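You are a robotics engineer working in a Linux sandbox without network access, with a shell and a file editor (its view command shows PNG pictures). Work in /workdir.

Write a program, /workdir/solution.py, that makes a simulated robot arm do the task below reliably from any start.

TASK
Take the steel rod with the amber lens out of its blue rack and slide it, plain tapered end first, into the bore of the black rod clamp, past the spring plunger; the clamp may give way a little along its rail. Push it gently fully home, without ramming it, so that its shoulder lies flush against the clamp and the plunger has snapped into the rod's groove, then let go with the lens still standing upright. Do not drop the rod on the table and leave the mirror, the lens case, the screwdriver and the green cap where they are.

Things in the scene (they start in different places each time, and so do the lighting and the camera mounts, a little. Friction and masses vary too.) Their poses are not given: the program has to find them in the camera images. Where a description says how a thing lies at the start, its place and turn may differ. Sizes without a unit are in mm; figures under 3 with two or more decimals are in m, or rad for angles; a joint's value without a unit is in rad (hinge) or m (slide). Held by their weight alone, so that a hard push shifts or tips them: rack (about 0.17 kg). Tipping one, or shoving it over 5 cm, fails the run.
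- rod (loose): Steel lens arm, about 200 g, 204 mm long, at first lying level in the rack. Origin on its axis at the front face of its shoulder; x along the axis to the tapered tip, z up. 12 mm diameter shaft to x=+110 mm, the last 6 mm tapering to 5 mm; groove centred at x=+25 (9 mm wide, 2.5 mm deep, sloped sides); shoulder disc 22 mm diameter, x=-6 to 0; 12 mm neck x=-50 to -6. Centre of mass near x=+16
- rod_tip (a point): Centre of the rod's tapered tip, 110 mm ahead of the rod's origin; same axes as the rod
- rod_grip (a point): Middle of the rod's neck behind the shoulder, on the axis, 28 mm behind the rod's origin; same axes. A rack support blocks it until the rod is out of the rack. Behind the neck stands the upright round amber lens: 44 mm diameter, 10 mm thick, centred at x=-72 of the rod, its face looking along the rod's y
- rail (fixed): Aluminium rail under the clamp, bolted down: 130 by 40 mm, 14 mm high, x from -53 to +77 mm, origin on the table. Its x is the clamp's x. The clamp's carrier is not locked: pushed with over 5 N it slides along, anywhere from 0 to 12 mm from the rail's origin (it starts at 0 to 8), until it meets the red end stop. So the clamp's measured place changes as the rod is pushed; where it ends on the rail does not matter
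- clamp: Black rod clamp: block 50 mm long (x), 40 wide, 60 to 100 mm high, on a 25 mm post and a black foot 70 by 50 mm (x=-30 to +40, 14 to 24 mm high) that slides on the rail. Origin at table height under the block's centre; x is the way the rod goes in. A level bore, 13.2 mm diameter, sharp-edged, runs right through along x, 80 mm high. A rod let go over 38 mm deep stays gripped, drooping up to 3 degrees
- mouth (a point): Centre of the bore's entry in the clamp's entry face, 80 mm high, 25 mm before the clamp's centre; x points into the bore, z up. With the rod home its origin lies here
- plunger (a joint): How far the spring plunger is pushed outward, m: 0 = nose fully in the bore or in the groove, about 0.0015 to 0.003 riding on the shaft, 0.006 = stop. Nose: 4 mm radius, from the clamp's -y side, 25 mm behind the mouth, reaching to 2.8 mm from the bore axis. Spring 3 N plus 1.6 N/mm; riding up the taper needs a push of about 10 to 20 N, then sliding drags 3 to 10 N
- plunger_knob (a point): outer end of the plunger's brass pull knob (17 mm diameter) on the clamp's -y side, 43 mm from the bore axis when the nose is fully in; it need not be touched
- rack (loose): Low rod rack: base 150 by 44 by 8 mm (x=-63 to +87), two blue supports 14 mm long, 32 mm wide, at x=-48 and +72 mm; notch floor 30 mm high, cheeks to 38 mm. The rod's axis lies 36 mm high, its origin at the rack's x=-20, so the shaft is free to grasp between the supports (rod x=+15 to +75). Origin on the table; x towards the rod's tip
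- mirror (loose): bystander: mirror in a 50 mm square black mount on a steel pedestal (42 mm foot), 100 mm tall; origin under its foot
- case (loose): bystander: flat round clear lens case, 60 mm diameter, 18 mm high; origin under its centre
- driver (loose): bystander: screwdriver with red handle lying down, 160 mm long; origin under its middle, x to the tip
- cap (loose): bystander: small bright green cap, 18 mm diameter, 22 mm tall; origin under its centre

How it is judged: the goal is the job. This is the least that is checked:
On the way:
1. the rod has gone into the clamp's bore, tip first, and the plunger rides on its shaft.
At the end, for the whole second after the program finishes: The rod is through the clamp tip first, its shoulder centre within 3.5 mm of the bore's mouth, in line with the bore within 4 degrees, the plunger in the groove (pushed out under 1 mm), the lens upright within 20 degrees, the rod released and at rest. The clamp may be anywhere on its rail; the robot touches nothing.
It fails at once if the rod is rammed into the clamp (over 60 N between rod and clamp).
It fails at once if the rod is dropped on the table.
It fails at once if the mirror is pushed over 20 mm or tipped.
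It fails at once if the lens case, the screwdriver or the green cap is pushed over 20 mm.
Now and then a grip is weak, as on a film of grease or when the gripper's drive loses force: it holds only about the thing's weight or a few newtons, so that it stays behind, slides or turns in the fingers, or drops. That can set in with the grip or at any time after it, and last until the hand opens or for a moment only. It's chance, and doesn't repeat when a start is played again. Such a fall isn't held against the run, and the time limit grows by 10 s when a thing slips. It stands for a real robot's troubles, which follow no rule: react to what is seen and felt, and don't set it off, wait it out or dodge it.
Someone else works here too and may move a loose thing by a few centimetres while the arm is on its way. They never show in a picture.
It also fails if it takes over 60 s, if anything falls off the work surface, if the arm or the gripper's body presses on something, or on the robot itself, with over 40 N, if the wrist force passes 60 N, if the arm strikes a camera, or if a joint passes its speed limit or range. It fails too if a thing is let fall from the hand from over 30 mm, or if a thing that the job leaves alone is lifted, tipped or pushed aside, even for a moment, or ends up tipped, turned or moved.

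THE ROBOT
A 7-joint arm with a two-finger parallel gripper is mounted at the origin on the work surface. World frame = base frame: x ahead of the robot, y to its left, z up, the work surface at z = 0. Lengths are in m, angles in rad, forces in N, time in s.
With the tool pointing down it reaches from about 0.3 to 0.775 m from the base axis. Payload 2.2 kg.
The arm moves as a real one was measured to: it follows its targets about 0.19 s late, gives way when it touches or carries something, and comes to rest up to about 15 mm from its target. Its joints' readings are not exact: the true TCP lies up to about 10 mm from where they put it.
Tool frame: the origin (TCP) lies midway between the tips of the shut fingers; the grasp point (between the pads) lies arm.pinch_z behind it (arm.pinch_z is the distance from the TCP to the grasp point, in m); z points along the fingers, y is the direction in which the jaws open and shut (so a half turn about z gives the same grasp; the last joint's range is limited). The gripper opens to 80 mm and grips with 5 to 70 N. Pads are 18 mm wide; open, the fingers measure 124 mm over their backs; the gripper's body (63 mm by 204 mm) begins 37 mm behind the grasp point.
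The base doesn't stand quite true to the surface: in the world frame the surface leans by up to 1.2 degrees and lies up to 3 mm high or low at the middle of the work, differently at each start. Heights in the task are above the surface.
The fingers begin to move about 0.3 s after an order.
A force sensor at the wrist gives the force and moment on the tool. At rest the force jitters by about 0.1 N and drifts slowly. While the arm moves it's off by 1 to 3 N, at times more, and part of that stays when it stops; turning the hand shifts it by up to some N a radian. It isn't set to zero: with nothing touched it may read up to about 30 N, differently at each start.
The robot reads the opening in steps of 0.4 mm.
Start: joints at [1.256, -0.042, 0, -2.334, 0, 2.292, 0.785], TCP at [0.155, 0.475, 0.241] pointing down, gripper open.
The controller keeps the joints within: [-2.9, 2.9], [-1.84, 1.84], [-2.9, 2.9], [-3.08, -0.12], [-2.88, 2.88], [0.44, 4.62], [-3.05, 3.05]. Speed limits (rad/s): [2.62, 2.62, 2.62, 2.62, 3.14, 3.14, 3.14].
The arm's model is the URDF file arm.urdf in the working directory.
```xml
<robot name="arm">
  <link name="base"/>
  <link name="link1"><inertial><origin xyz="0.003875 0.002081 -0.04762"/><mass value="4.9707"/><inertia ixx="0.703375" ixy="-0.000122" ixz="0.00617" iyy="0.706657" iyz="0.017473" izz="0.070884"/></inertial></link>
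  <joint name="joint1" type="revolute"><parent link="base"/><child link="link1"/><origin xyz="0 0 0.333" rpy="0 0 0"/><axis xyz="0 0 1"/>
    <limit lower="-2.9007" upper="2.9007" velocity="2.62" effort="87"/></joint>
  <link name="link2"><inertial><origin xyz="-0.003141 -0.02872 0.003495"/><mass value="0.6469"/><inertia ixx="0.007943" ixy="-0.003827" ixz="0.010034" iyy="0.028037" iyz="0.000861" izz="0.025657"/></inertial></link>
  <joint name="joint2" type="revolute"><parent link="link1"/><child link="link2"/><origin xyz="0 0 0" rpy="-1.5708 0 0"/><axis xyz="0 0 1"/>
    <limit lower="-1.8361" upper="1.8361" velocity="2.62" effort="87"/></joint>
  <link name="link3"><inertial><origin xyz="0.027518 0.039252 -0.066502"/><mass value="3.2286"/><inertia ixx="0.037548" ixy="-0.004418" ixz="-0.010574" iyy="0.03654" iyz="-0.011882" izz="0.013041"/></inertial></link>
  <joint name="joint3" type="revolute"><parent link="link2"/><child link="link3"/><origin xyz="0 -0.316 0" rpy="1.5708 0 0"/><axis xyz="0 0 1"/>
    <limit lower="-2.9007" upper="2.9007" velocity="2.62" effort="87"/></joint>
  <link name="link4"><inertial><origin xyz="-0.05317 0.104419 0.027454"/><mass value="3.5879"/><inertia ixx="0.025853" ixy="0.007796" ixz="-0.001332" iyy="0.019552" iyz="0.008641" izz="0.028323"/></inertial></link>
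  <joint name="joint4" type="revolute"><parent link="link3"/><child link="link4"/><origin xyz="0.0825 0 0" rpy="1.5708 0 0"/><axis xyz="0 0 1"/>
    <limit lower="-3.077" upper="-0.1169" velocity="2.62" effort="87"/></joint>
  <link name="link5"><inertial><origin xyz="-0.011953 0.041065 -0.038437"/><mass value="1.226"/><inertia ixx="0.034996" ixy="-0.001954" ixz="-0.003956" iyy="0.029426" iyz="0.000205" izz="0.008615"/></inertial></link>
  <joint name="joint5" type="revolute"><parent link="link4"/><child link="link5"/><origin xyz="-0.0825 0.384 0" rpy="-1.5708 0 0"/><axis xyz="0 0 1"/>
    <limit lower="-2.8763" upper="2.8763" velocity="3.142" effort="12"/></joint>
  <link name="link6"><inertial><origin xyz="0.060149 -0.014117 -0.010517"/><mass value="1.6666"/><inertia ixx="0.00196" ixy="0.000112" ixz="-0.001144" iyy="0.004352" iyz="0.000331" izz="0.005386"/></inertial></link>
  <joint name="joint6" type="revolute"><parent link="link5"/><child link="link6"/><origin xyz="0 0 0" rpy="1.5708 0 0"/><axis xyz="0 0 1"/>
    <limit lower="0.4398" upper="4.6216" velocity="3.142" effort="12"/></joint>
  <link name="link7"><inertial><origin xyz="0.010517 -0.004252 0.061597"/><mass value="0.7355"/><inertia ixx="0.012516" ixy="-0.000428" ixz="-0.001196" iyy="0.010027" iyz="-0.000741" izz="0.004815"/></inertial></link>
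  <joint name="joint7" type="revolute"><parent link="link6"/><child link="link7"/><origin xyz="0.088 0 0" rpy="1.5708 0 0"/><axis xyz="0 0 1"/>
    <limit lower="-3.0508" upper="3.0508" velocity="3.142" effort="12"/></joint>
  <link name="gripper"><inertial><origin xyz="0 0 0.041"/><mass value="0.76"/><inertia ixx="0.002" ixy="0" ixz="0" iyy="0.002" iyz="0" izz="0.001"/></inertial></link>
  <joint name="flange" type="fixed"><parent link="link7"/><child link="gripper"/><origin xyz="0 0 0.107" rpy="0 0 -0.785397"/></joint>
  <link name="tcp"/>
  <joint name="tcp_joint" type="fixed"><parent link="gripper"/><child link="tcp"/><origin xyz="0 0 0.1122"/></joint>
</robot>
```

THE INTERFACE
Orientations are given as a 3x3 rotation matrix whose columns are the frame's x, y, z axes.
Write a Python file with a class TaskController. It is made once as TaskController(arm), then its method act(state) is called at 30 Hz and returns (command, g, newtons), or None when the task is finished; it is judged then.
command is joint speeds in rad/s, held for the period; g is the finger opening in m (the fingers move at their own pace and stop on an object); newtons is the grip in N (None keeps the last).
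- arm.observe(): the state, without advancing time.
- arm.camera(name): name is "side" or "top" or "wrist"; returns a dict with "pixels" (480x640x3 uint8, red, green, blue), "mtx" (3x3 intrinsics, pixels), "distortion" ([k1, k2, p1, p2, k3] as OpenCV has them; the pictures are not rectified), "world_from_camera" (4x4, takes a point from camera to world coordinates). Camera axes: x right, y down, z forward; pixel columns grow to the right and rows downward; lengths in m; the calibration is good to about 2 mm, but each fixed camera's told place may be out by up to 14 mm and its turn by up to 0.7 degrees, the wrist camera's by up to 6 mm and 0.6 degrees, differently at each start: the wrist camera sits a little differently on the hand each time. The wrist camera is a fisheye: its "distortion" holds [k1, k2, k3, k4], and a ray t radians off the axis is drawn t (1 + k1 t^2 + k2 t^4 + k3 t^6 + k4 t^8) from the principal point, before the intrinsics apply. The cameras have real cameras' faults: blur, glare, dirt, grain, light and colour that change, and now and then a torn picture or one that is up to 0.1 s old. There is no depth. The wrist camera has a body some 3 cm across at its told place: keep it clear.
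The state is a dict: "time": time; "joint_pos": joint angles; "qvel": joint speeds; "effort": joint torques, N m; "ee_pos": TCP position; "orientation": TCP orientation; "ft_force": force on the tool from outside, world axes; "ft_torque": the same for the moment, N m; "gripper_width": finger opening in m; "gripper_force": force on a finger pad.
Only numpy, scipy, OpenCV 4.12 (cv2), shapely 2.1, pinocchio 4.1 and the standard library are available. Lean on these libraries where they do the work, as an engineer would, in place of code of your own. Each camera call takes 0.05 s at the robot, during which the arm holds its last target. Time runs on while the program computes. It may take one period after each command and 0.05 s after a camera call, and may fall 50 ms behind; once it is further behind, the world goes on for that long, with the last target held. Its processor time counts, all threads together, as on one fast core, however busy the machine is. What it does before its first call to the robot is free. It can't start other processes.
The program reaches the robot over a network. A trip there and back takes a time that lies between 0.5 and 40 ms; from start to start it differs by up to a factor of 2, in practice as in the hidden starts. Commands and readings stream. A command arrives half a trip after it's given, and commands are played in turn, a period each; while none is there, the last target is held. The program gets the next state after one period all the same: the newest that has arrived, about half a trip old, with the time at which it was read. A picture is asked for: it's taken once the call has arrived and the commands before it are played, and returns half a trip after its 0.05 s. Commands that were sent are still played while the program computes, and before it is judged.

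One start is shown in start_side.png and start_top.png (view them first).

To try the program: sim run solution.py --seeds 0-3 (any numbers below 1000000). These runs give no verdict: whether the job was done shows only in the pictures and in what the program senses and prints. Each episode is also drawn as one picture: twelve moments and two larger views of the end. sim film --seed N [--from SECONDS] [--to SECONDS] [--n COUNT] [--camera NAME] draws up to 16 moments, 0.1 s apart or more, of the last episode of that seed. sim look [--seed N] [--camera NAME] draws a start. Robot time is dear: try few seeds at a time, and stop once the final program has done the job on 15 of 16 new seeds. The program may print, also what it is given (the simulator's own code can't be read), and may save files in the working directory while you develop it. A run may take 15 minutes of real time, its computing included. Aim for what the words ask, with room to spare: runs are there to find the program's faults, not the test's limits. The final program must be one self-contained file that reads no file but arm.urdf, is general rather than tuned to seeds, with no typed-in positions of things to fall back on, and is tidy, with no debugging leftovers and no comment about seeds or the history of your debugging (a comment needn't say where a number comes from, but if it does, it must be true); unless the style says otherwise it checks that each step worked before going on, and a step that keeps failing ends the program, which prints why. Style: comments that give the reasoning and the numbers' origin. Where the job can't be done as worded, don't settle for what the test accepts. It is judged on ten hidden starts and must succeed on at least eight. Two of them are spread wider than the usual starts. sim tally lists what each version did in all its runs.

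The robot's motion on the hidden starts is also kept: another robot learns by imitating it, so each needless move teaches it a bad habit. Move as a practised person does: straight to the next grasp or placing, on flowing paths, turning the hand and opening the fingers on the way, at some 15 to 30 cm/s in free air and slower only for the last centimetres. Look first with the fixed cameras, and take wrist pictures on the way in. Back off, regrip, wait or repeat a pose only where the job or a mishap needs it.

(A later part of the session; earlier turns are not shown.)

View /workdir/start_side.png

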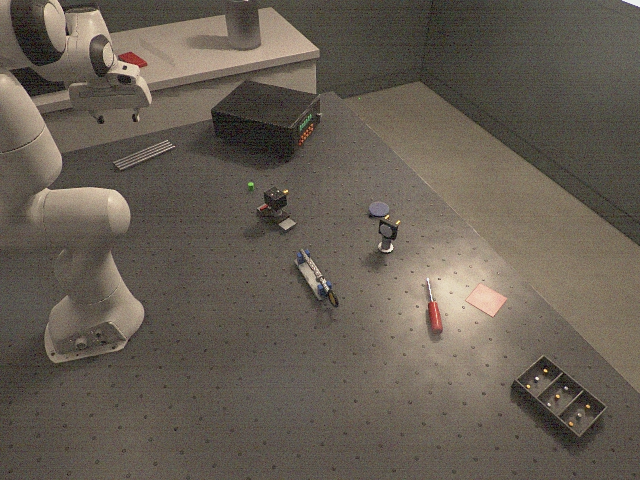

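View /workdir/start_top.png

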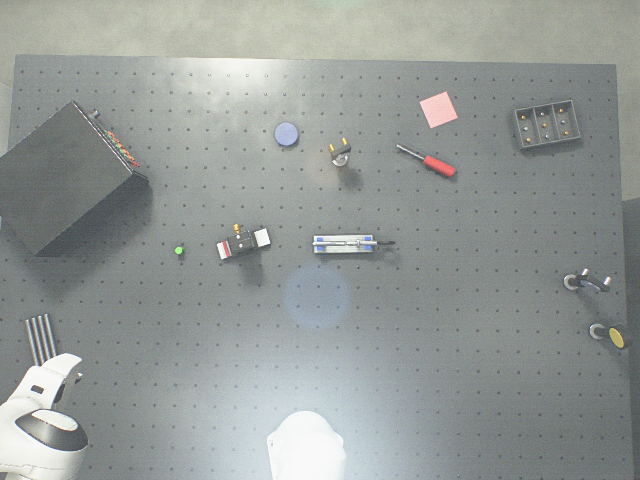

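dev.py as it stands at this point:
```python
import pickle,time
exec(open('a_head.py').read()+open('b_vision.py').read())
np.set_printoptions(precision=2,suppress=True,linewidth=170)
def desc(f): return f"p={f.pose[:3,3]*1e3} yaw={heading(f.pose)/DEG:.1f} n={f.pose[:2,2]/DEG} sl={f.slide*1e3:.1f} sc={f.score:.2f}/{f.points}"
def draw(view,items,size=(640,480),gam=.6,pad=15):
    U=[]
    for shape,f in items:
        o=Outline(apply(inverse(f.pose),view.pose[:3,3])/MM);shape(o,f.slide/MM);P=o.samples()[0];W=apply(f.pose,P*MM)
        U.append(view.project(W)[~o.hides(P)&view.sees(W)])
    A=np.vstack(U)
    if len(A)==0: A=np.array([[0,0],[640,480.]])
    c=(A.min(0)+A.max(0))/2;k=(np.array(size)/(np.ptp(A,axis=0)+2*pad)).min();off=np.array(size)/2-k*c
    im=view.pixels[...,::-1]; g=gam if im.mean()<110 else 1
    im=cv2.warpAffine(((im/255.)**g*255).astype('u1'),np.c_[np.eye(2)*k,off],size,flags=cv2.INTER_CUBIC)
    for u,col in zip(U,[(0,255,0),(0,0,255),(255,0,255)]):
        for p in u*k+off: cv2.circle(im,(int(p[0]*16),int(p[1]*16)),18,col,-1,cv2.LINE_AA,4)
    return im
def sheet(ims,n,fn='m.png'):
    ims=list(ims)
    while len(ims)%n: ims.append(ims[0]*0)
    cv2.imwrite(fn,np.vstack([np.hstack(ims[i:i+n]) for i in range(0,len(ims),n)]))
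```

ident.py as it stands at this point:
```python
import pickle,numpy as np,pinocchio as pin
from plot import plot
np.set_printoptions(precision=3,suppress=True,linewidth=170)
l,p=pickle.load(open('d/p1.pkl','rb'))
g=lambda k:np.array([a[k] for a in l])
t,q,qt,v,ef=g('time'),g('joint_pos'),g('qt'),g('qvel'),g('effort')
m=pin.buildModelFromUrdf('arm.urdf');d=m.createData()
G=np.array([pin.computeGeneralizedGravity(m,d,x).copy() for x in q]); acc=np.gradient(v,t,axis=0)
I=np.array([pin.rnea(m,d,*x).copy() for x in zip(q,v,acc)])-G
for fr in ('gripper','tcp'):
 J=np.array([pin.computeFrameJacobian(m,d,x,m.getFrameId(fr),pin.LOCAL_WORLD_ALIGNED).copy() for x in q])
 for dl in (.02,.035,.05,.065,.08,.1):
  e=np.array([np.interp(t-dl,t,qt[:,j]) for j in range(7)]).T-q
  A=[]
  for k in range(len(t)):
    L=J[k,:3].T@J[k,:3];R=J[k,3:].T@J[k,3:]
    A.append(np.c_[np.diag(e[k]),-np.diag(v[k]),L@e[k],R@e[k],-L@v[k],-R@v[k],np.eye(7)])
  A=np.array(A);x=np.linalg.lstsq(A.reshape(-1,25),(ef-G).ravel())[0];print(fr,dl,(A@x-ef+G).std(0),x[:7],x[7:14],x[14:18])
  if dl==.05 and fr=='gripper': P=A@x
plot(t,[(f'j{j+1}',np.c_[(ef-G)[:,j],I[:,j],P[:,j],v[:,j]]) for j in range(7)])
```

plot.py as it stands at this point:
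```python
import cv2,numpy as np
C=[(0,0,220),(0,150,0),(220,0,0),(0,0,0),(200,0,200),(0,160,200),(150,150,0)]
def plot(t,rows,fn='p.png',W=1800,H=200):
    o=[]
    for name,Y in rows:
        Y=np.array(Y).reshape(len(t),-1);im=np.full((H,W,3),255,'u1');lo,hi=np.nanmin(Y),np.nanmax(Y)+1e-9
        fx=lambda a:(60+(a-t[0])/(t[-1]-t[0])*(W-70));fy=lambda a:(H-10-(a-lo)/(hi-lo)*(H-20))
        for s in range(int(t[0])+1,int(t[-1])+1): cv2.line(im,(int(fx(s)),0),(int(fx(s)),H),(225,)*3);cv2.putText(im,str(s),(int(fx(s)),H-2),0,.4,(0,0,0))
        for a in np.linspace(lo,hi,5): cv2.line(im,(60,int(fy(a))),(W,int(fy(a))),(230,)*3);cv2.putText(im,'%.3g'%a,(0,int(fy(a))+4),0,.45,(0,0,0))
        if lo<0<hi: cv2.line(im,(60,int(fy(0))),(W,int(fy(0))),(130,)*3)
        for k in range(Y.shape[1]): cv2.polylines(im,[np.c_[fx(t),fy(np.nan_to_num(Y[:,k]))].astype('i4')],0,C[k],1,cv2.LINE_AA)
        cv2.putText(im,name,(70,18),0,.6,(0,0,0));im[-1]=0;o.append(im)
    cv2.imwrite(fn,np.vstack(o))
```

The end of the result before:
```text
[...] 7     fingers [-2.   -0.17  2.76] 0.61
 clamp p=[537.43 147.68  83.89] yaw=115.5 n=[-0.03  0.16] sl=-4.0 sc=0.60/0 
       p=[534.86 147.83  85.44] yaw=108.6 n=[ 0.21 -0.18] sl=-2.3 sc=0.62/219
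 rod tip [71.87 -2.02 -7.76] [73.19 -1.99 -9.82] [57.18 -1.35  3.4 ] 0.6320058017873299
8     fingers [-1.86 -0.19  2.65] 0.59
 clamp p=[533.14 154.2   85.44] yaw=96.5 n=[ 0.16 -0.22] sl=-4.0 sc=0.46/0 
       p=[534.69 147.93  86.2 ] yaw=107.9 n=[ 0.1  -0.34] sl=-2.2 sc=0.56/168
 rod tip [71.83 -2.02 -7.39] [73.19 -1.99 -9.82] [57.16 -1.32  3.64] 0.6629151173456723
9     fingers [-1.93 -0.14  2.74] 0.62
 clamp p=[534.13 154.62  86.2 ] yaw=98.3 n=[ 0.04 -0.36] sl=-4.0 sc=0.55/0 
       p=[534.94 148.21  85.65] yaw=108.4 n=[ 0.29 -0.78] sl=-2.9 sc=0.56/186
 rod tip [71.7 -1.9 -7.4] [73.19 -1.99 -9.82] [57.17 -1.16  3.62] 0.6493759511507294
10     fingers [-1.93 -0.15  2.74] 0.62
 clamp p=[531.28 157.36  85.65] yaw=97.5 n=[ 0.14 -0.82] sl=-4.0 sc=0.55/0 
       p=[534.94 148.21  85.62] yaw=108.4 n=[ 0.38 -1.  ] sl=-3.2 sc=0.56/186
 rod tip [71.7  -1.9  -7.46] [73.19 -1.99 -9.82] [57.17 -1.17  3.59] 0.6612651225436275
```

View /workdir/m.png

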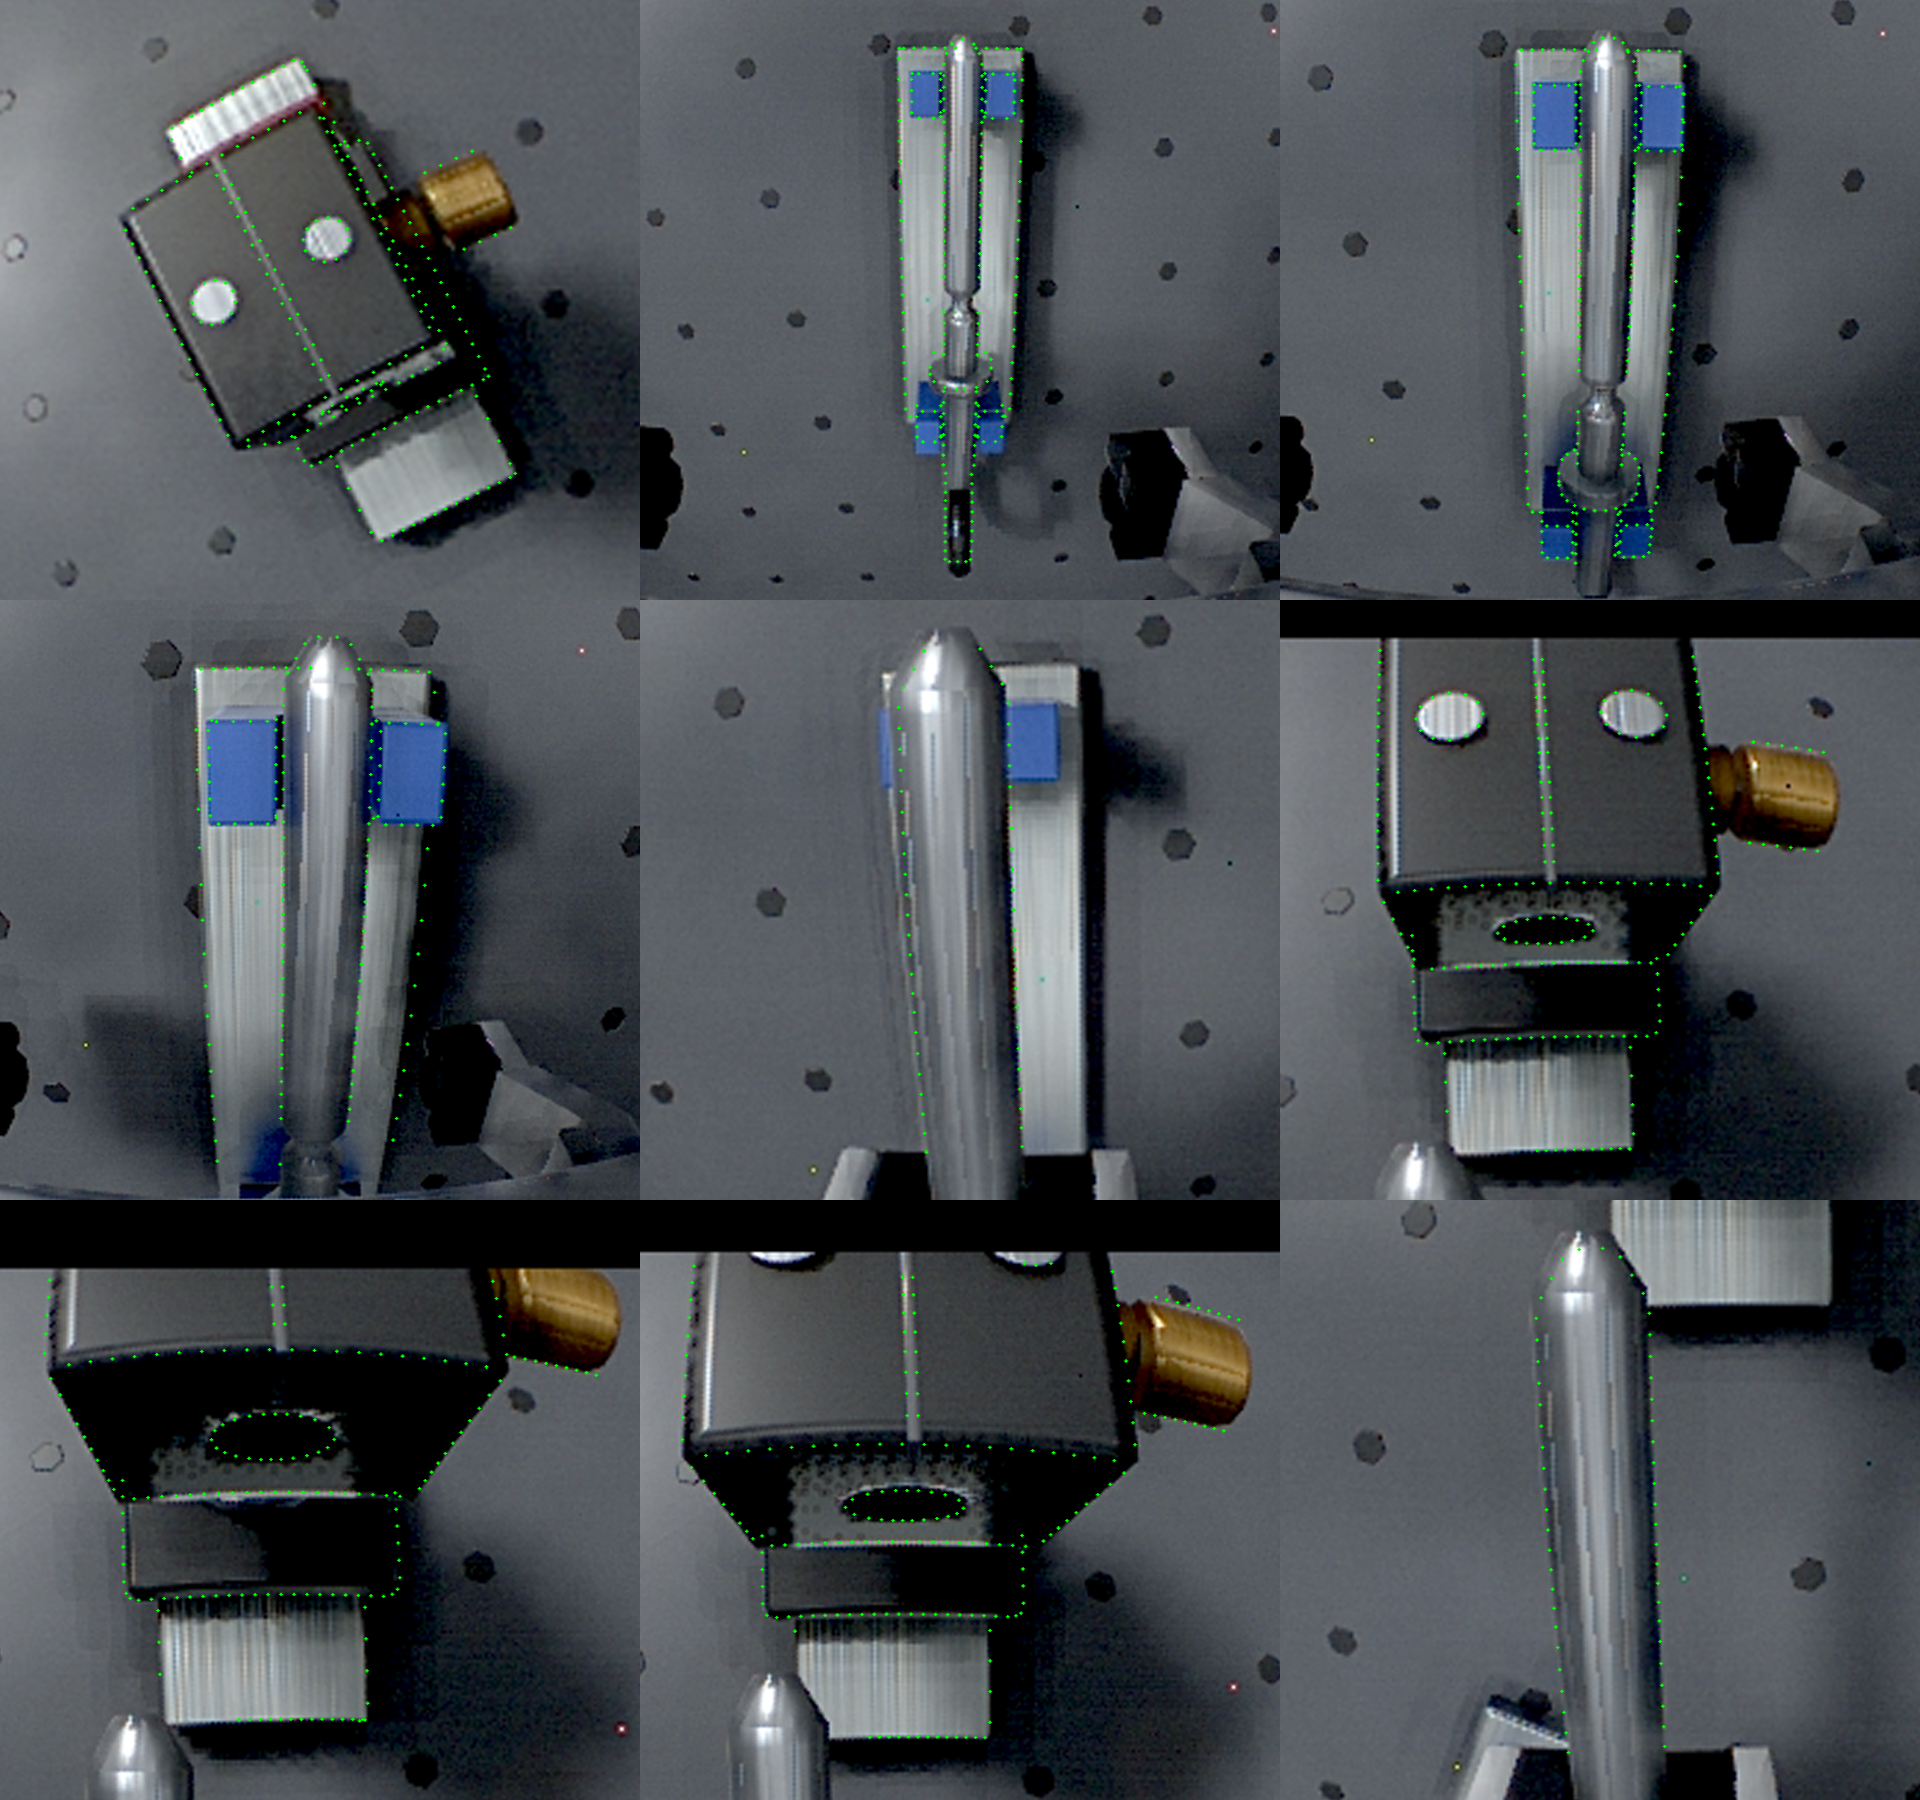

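```bash
cd /workdir; cat >> dev.py <<'E'
from scipy.optimize import least_squares
def grid(v,z0=0.0,free_f=False):
    g=np.log(v.pixels.astype('f4').mean(2)+10);h=v.pose[2,3];s=max(.8,247*.003/h*.55)
    d=cv2.GaussianBlur(g,(0,0),2*s)-cv2.GaussianBlur(g,(0,0),s)
    r,c=np.nonzero((d==cv2.dilate(d,np.ones((9,9))))&(d>.025));k=(r>3)&(r<340)&(c>60)&(c<580);r,c=r[k],c[k]
    xx=d[r,c+1]+d[r,c-1]-2*d[r,c];yy=d[r+1,c]+d[r-1,c]-2*d[r,c];xy=(d[r+1,c+1]+d[r-1,c-1]-d[r+1,c-1]-d[r-1,c+1])/4;det=xx*yy-xy*xy
    gx=(d[r,c+1]-d[r,c-1])/2;gy=(d[r+1,c]-d[r-1,c])/2
    uv=np.c_[c-(yy*gx-xy*gy)/det,r-(xx*gy-xy*gx)/det][det/(xx+yy)**2>.19]
    P=v.on_plane(uv,z0)[:,:2]-v.pose[:2,3];w=np.exp(-(P**2).sum(1)/(1.0*h)**2)
    best=max(((abs(e:=(w[:,None]*np.exp(2j*np.pi*(P@turn(a*Z)[:2,:2])*k/.05)).sum(0)).sum(),a,k,tuple(np.angle(e))) for a in np.arange(-3,3.1,.5)*DEG for k in np.arange(.9,1.11,.01)))
    _,a,k,ph=best;x=np.r_[v.pose[:2,3]+turn(a*Z)[:2,:2]@np.array(ph)/2/np.pi*.05,h-(h-z0)*k,0,0,a,1]
    pp=v.matrix[:2,2]
    for rad,tol in((1,.008),(1.4,.005),(1.8,.003),(1.8,.002)):
        T=frame(x[:3],turn(x[3:6]));vv=View(dict(pixels=0,mtx=v.matrix,distortion=v.distortion),inverse(T)@v.pose,v.hand)
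        Q=vv.on_plane((uv-pp)/x[6]+pp,0);G=np.round(Q/.05)*.05;ok=(np.linalg.norm(Q-G,axis=1)<tol)&(np.linalg.norm(P,axis=1)<rad*h)
        if ok.sum()<6: return None
        res=least_squares(lambda x:np.r_[((v.project(apply(frame(x[:3],turn(x[3:6])),G[ok]))-pp)*x[6]+pp-uv[ok]).ravel(),(x[6]-1)*(1 if free_f else 1e5)],x,loss='soft_l1',f_scale=.4,x_scale='jac');x=res.x
    return frame(x[:3],turn(x[3:6])),ok.sum(),np.median(abs(res.fun)),x[6]
E
cat > t3.py <<'E'
from dev import *
l,p=pickle.load(open('d/p1.pkl','rb'));off=np.array([1.44,3.34,.12])*MM
for i,s in enumerate(p[:11]):
    st=s['st'];T=frame(st['ee_pos'],st['orientation']);W=s['world_from_camera'].copy();W[:3,3]+=T[:3,:3]@off
    v=View(s,W,(T,1,None))
    for ff in (0,1):
        G,n,r,f=grid(v,0,ff);print(i,n,round(r,2),round(f,4),G[:2,2]/DEG,-apply(inverse(G),np.array([[.55,-.04,0],[.535,.148,0]]))[:,2]*1e3,end=' | ')
    print()
E
python t3.py
```

```text
0 146 0.13 1.0 [0.25 0.38] [5.84 4.65] | 0 148 0.13 0.9978 [0.24 0.35] [6.76 5.66] | 
1 112 0.15 1.0 [0.29 0.53] [4.95 3.3 ] | 1 115 0.14 0.9981 [0.27 0.49] [5.68 4.13] | 
2 59 0.16 1.0 [0.3  0.54] [4.86 3.18] | 2 59 0.16 0.9991 [0.3  0.52] [5.11 3.47] | 
3 29 0.24 1.0 [0.38 0.65] [4.91 2.89] | 3 29 0.25 0.9979 [0.37 0.63] [5.34 3.36] | 
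4 26 0.23 1.0 [0.38 0.59] [4.9  3.07] | 4 26 0.23 0.9992 [0.37 0.58] [5.04 3.24] | 
5 28 0.2 1.0 [0.34 0.61] [4.89 2.97] | 5 27 0.2 1.0011 [0.36 0.53] [4.64 2.99] | 
6 64 0.13 1.0 [0.29 0.57] [5.04 3.23] | 6 65 0.14 0.9978 [0.27 0.56] [5.71 3.94] | 
7 80 0.12 1.0 [0.15 0.48] [5.75 4.2 ] | 7 80 0.12 0.9975 [0.16 0.44] [6.54 5.12] | 
8 50 0.12 1.0 [0.16 0.5 ] [5.78 4.2 ] | 8 50 0.11 0.9975 [0.17 0.45] [6.38 4.95] | 
9 51 0.13 1.0 [0.16 0.44] [5.75 4.36] | 9 52 0.15 0.9973 [0.17 0.41] [6.43 5.13] | 
10 51 0.13 1.0 [0.14 0.44] [5.78 4.37] | 10 52 0.13 0.9975 [0.16 0.41] [6.42 5.11] |
```

```bash
cd /workdir; cat >> ident.py <<'E'
r=ef-G-I
for j in range(7):
    k=(abs(v[:,j])>.02)&(t<12)
    if k.sum()>5: print(j,np.linalg.lstsq(np.c_[v[k,j]>0,v[k,j]<0,v[k,j],acc[k,j]],r[k,j])[0])
w=g('gripper_width');k=(t>11)&(t<12.4);print(np.c_[t,g('g'),w,g('gripper_force')][k][::2])
E
python ident.py | tail -28
cat > c_servo.py <<'E'
# ---------------------------------------------------------------- motion

class Servo:
    """Makes the soft arm follow a tool pose closely.

    The robot pulls its joints to their targets through springs, so leading the target by torque / stiffness
    applies that torque. That is used to cancel inertia, damping, friction and load, and to push with a chosen
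    force. Springs, dampers, delay and friction are rounded fits to torques logged in free motion."""

    JOINT_SPRING = np.diag([40.0, 30, 50, 25, 35, 25, 10])
    JOINT_DAMPER = np.diag([4.0, 6, 5, 5, 3, 2, 1])
    FLANGE_SPRING = np.diag([400.0, 400, 400, 15, 15, 15])
    FLANGE_DAMPER = np.diag([37.0, 37, 37, 2, 2, 2])
    DELAY = 0.095
    FRICTION = np.array([0.45, 0.7, 0.0, 0.5, 0.35, 0.4, 0.25])  # N m; below the real, or the arm would hunt
    MAX_SPEED = 2.0  # rad/s; the lowest limit is 2.62

    def __init__(self):
        self.model = pin.buildModelFromUrdf("arm.urdf")
        self.data = self.model.createData()
        self.tcp, self.flange = self.model.getFrameId("tcp"), self.model.getFrameId("gripper")
        self.rate, self.integral = np.zeros(7), np.zeros(7)
        self.error = np.zeros(6)  # reference minus actual tool pose: shift and turn
        self.history = deque(maxlen=12)
        self.goal = self.reference = self.target = None

    def jacobian(self, q, link):
        return pin.computeFrameJacobian(self.model, self.data, q, link, pin.LOCAL_WORLD_ALIGNED)

    @staticmethod
    def joint_motion(jacobian, twist):
        """Six joints are enough here: joint 3 stays still, which keeps the elbow up."""
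        return np.linalg.solve(np.vstack([jacobian, np.eye(7)[2]]), np.r_[twist, 0])

    def solve(self, pose, q, iterations=3):
        for _ in range(iterations):
            pin.framesForwardKinematics(self.model, self.data, q)
            now = self.data.oMf[self.tcp]
            twist = np.r_[pose[:3, 3] - now.translation, pin.log3(pose[:3, :3] @ now.rotation.T)]
            q = q + capped(self.joint_motion(self.jacobian(q, self.tcp), twist), 0.3)
            q = q.clip(self.model.lowerPositionLimit + 0.08, self.model.upperPositionLimit - 0.08)
        return q

    def command(self, state, pose, clock, dt, load, push=None):
        """Joint speeds for one period. `load` is a force for the tool to exert. With `push` = (direction,
        limit), lag in that direction becomes a pure force of at most `limit`, and the arm stays soft across."""
        q = state["joint_pos"]
        if self.goal is None:
            self.goal, self.reference, self.target = q.copy(), q.copy(), q.copy()
        last, self.goal = self.goal, self.solve(pose, self.goal)
        rate_before = self.rate
        for share in np.arange(1, 9) / 8:  # a critically damped filter (25 rad/s) rounds off starts and stops
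            wanted = last + share * (self.goal - last)
            self.rate = self.rate + (625 * (wanted - self.reference) - 50 * self.rate) * dt / 8
            self.reference = self.reference + self.rate * dt / 8
        self.history.append((clock, *self.reference))
        times, *past = np.array(self.history).T
        lag = np.array([np.interp(state["time"] - self.DELAY, times, joint) for joint in past]) - q

        flange, tool = self.jacobian(q, self.flange), self.jacobian(q, self.tcp)
        spring = self.JOINT_SPRING + flange.T @ self.FLANGE_SPRING @ flange
        damper = self.JOINT_DAMPER + flange.T @ self.FLANGE_DAMPER @ flange
        self.error = tool @ lag
        error = self.joint_motion(tool, self.error)
        torque = damper @ self.rate + pin.rnea(self.model, self.data, q, self.rate, (self.rate - rate_before) / dt)
        torque -= pin.computeGeneralizedGravity(self.model, self.data, q)
        if push is None:
            # The integral learns only at low speed, where an error in the delay doesn't pass for lag.
            slow = 1 / (1 + (np.linalg.norm(tool[:3] @ self.rate) / 0.08) ** 2)
            self.integral = (self.integral + 2.0 * slow * dt * spring @ error).clip(-1.5, 1.5)
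        else:
            direction, limit = push
            behind = self.error[:3] @ direction
            axial = self.joint_motion(tool, np.r_[behind * direction, 0, 0, 0])
            error -= axial
            torque -= spring @ axial
            load = load + direction * min(PUSH_STIFFNESS * behind, limit - load @ direction)
        torque += self.integral + self.FRICTION * np.tanh((self.rate + 4 * error) / 0.012)
        pads = -0.01 * state["orientation"][:, 2]  # where the load acts, seen from the TCP
        torque += tool.T @ np.r_[load, np.cross(pads, load)]

        target = (self.reference + np.linalg.solve(spring, torque)).clip(
            self.model.lowerPositionLimit + 0.02, self.model.upperPositionLimit - 0.02)
        speeds = (target - self.target) / DT
        speeds /= max(1.0, np.abs(speeds).max() / self.MAX_SPEED)
        self.target = self.target + speeds * DT
        return speeds


class Path:
    """A smooth curve from one tool pose to another, drawn towards the `via` points. The hand turns between
    `turning[0]` after the start and `turning[1]` before the end."""

    def __init__(self, start, end, via=(), turning=(0.0, 0.0)):
        points = np.array([start[:3, 3], *via, end[:3, 3]])
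        degree = min(3, len(points) - 1)
        knots = np.r_[[0] * degree, np.linspace(0, 1, len(points) - degree + 1), [1] * degree]
        self.points = BSpline(knots, points, degree)(np.linspace(0, 1, 400))
        self.distances = np.r_[0, np.cumsum(np.linalg.norm(np.diff(self.points, axis=0), axis=1) + 1e-9)]
        self.length = self.distances[-1]
        self.start, self.end = start, end
        self.swing = pin.log3(end[:3, :3] @ start[:3, :3].T)
        self.turning = min(turning[0], 0.25 * self.length), self.length - min(turning[1], 0.3 * self.length)
        # The turn peaks at 1.5 times its mean rate; this speed keeps that peak under 1.3 rad/s.
        self.top_speed = 1.3 / 1.5 * (self.turning[1] - self.turning[0]) / (np.linalg.norm(self.swing) + 1e-9)

    def at(self, distance):
        u = np.interp(distance, self.turning, (0, 1))
        return frame([np.interp(distance, self.distances, c) for c in self.points.T],
                     turn(self.swing * u * u * (3 - 2 * u)) @ self.start[:3, :3])


E
cat > armsim.py <<'E'
from plot import plot
exec(open('a_head.py').read()+open('c_servo.py').read())
PUSH_STIFFNESS=800
def run(fs,delay,fn):
    S=Servo();m,d=S.model,S.model.createData();m2=Servo()
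    q=np.array([1.256,-.042,0,-2.334,0,2.292,.785]);v=np.zeros(7);qt=q.copy();hist=[(-1,*qt),(0,*qt)];t=0;Fc=np.array([.6,.95,.6,.7,.5,.55,.33])*fs
    def fk(): pin.framesForwardKinematics(m,d,q);return d.oMf[S.tcp].homogeneous.copy()
    def sim(T):
        nonlocal q,v,t
        H=np.array(hist[-12:])
        for _ in range(int(round(T/(DT/10)))):
            h=DT/10;t+=h;x=np.array([np.interp(t-delay,H[:,0],H[:,j+1]) for j in range(7)]);J=m2.jacobian(q,S.flange)
            tau=(S.JOINT_SPRING+J.T@S.FLANGE_SPRING@J)@(x-q)-(S.JOINT_DAMPER+J.T@S.FLANGE_DAMPER@J)@v-pin.nonLinearEffects(m,d,q,v).copy()+pin.computeGeneralizedGravity(m,d,q)+np.array([0,.2,0,.2,0,0,0])
            M=pin.crba(m,d,q);M=np.triu(M)+np.triu(M,1).T+np.eye(7)*.08;W=np.linalg.inv(M)*h;vn=v+W@tau;f=np.zeros(7)
            for it in range(8):
                for j in range(7):
                    n=np.clip(f[j]-vn[j]/W[j,j],-Fc[j],Fc[j]);vn+=W[:,j]*(n-f[j]);f[j]=n
            v=vn;q=q+v*h
    def Rd(y): return turn(y*Z)@np.diag([1,-1,-1])
    g=frame((.53,-.1,.03),Rd(1.0));e=frame((.5,.05,.072),Rd(1.7));e2=e@frame((.08,0,0));e3=e2@frame((0,.003,.003))
    L=[];clock=-DT;k=0;pose=fk()
    for goal,via,vm in((g,[g[:3,3]+.17*Z,g[:3,3]+.07*Z],.28),(e,[g[:3,3]+.05*Z,apply(e,-.05*X)],.2),(e2,[],.03),(e3,[],.03)):
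        P=Path(pose,goal,via,(.0,.05));s=0;sp=0;w=0
        while w<1:
            k+=1;pic=k%15==0
            dt=np.clip(t+.025*pic-clock,DT/2,2*DT);clock+=dt
            sp=min(vm,P.top_speed,sp+.6*dt,np.sqrt(2*.3*(P.length-s))+1e-3);s=min(P.length,s+sp*dt);w+=dt*(s>=P.length);pose=P.at(s);T=fk()
            u=S.command(dict(joint_pos=q.copy(),time=t,orientation=T[:3,:3]),pose,clock,dt,np.zeros(3))
            L.append(np.r_[t,S.error[:3]*1e3,S.error[3:]/DEG,np.linalg.norm(m2.jacobian(q,S.tcp)[:3]@v),sp,u])
            qt=qt+u*DT;hist.append((t+DT,*qt));sim(DT)
            if pic: hist.append((t+.05,*qt));sim(.05)
    return np.array(L)
R=[run(1,.06,0),run(.75,.075,0),run(1.4,.05,0)];n=min(map(len,R));R=[r[:n] for r in R]
plot(R[0][:,0],sum([[('e mm',L[:,1:4]),('e deg',L[:,4:7])] for L in R],[])+[('v',R[0][:,7:9]),('u',R[0][:,9:])])
E
python armsim.py
```

View /workdir/p.png

```text
tcp 0.08 [0.1   0.117 0.109 0.185 0.103 0.131 0.066] [ 37.299  41.272  55.007  22.023 546.213  25.464  16.382] [ 6.13   8.349  0.149  5.803 -2.708  2.767  2.286] [316.178   6.219  30.622   0.726]
tcp 0.1 [0.143 0.077 0.132 0.168 0.094 0.146 0.055] [ 40.009  44.437  52.899  20.986 475.843  25.31   16.092] [ 5.529  8.88  -6.873  5.296 -2.907  2.254  1.928] [351.402   7.37   29.292   0.854]
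0 [ 0.    -0.564  0.266  0.18 ]
1 [ 1.193 -0.932 -0.215  0.118]
2 [  0.     -1.295 -16.789  -0.199]
3 [ 0.262 -1.231  0.204  0.143]
5 [ 0.502 -0.    -0.018  0.037]
6 [ 0.    -0.359 -0.016  0.021]
[[11.092  0.     0.08   0.   ]
 [11.158  0.     0.08   0.   ]
 [11.225  0.     0.08   0.   ]
 [11.292  0.     0.08   0.   ]
 [11.358  0.     0.08   0.   ]
 [11.425  0.     0.077  0.   ]
 [11.492  0.     0.071  0.   ]
 [11.558  0.     0.064  0.   ]
 [11.625  0.     0.058  0.   ]
 [11.692  0.     0.051  0.   ]
 [11.758  0.     0.045  0.211]
 [11.825  0.     0.038  0.297]
 [11.892  0.     0.031  0.287]
 [11.958  0.     0.024  0.29 ]
 [12.025  0.     0.018  0.29 ]
 [12.092  0.     0.011 27.842]
 [12.158  0.     0.011 49.908]
 [12.225  0.     0.011 49.908]
 [12.292  0.     0.011 49.908]
 [12.358  0.     0.011 49.908]]
```

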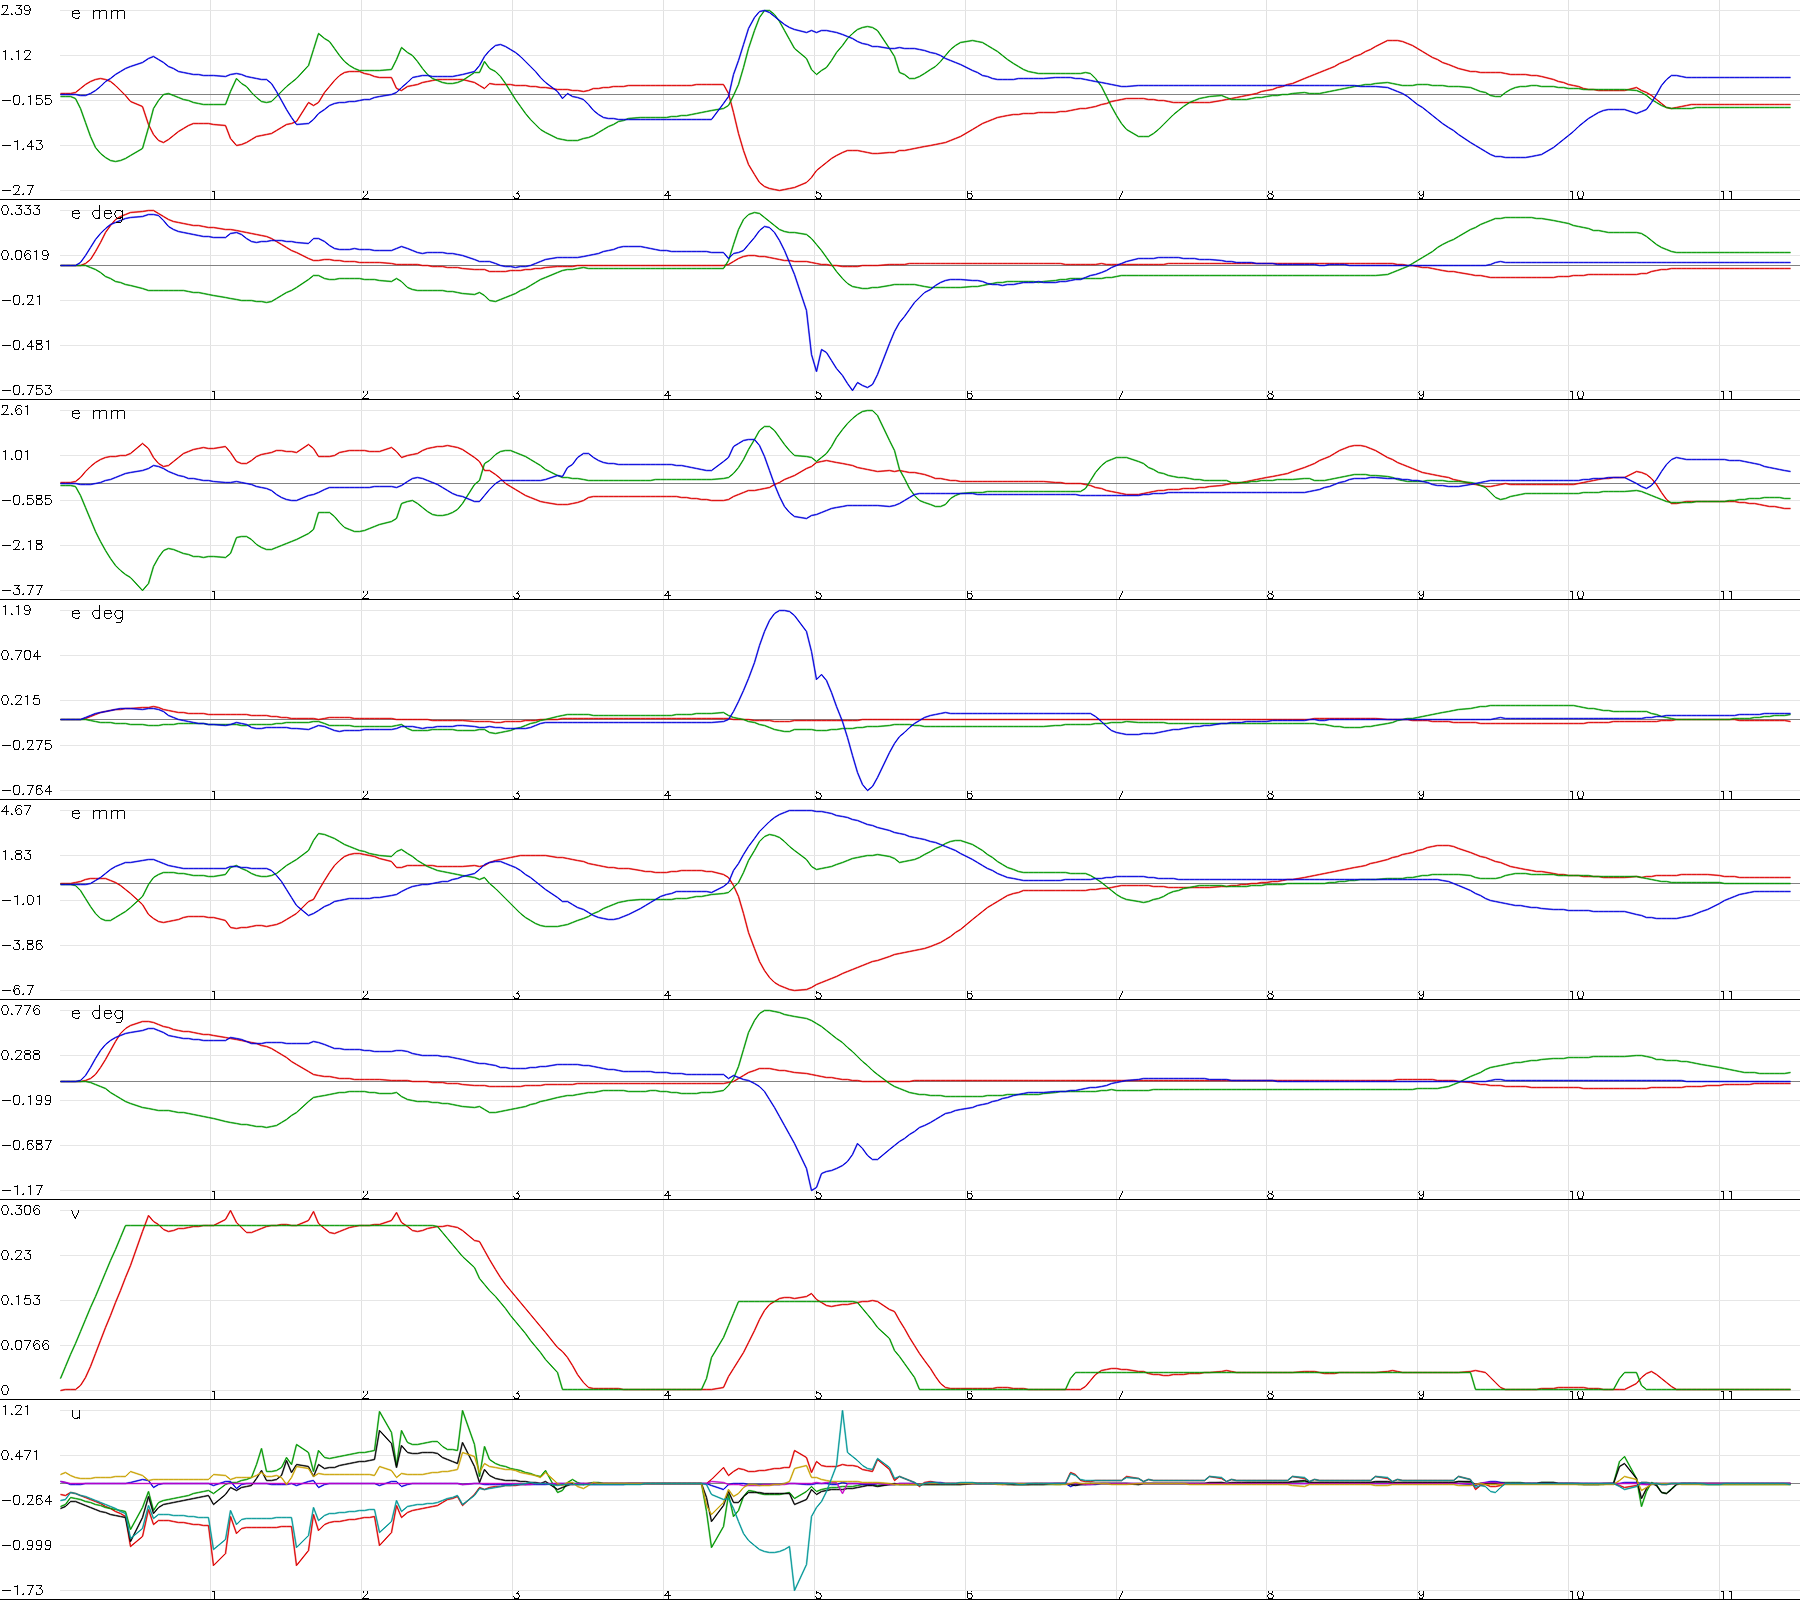

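```bash
cd /workdir; python - <<'E'
s=open('c_servo.py').read()
s=s.replace("2.0 * slow * dt * spring @ error).clip(-1.5, 1.5)\n","3.5 * slow * dt * spring @ error).clip(-1.5, 1.5)\n            torque += 0.7 * slow * spring @ error\n")
s=s.replace("[0.45, 0.7, 0.0, 0.5, 0.35, 0.4, 0.25]","[0.5, 0.8, 0.0, 0.6, 0.35, 0.42, 0.27]").replace("4 * error) / 0.012","3 * error) / 0.008")
open('c_servo.py','w').write(s)
E
python armsim.py
```

View /workdir/p.png

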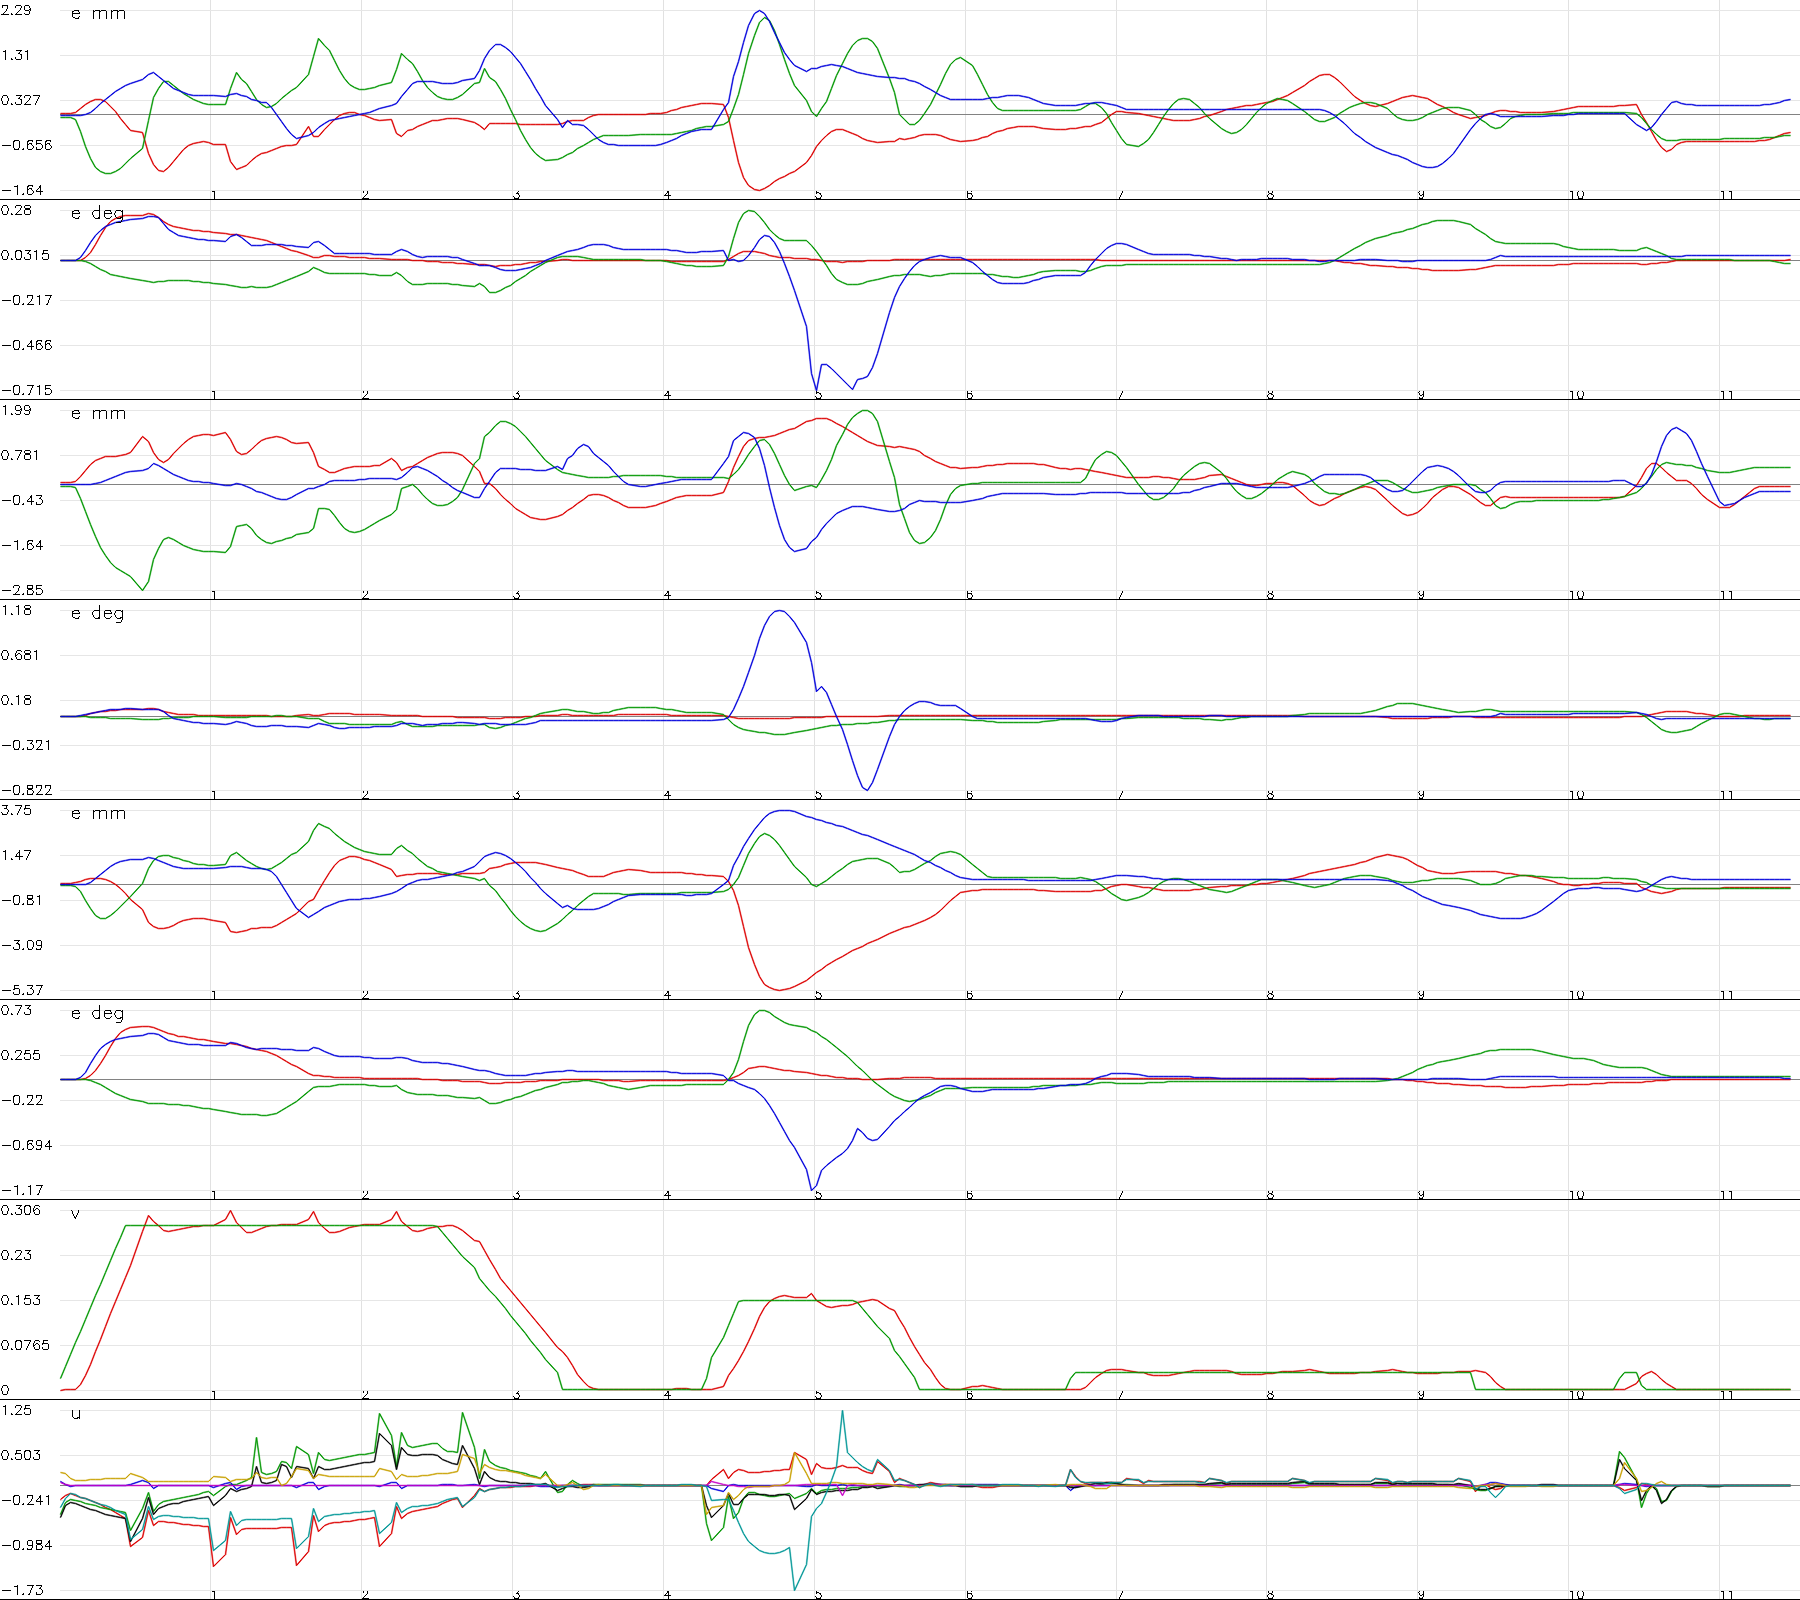

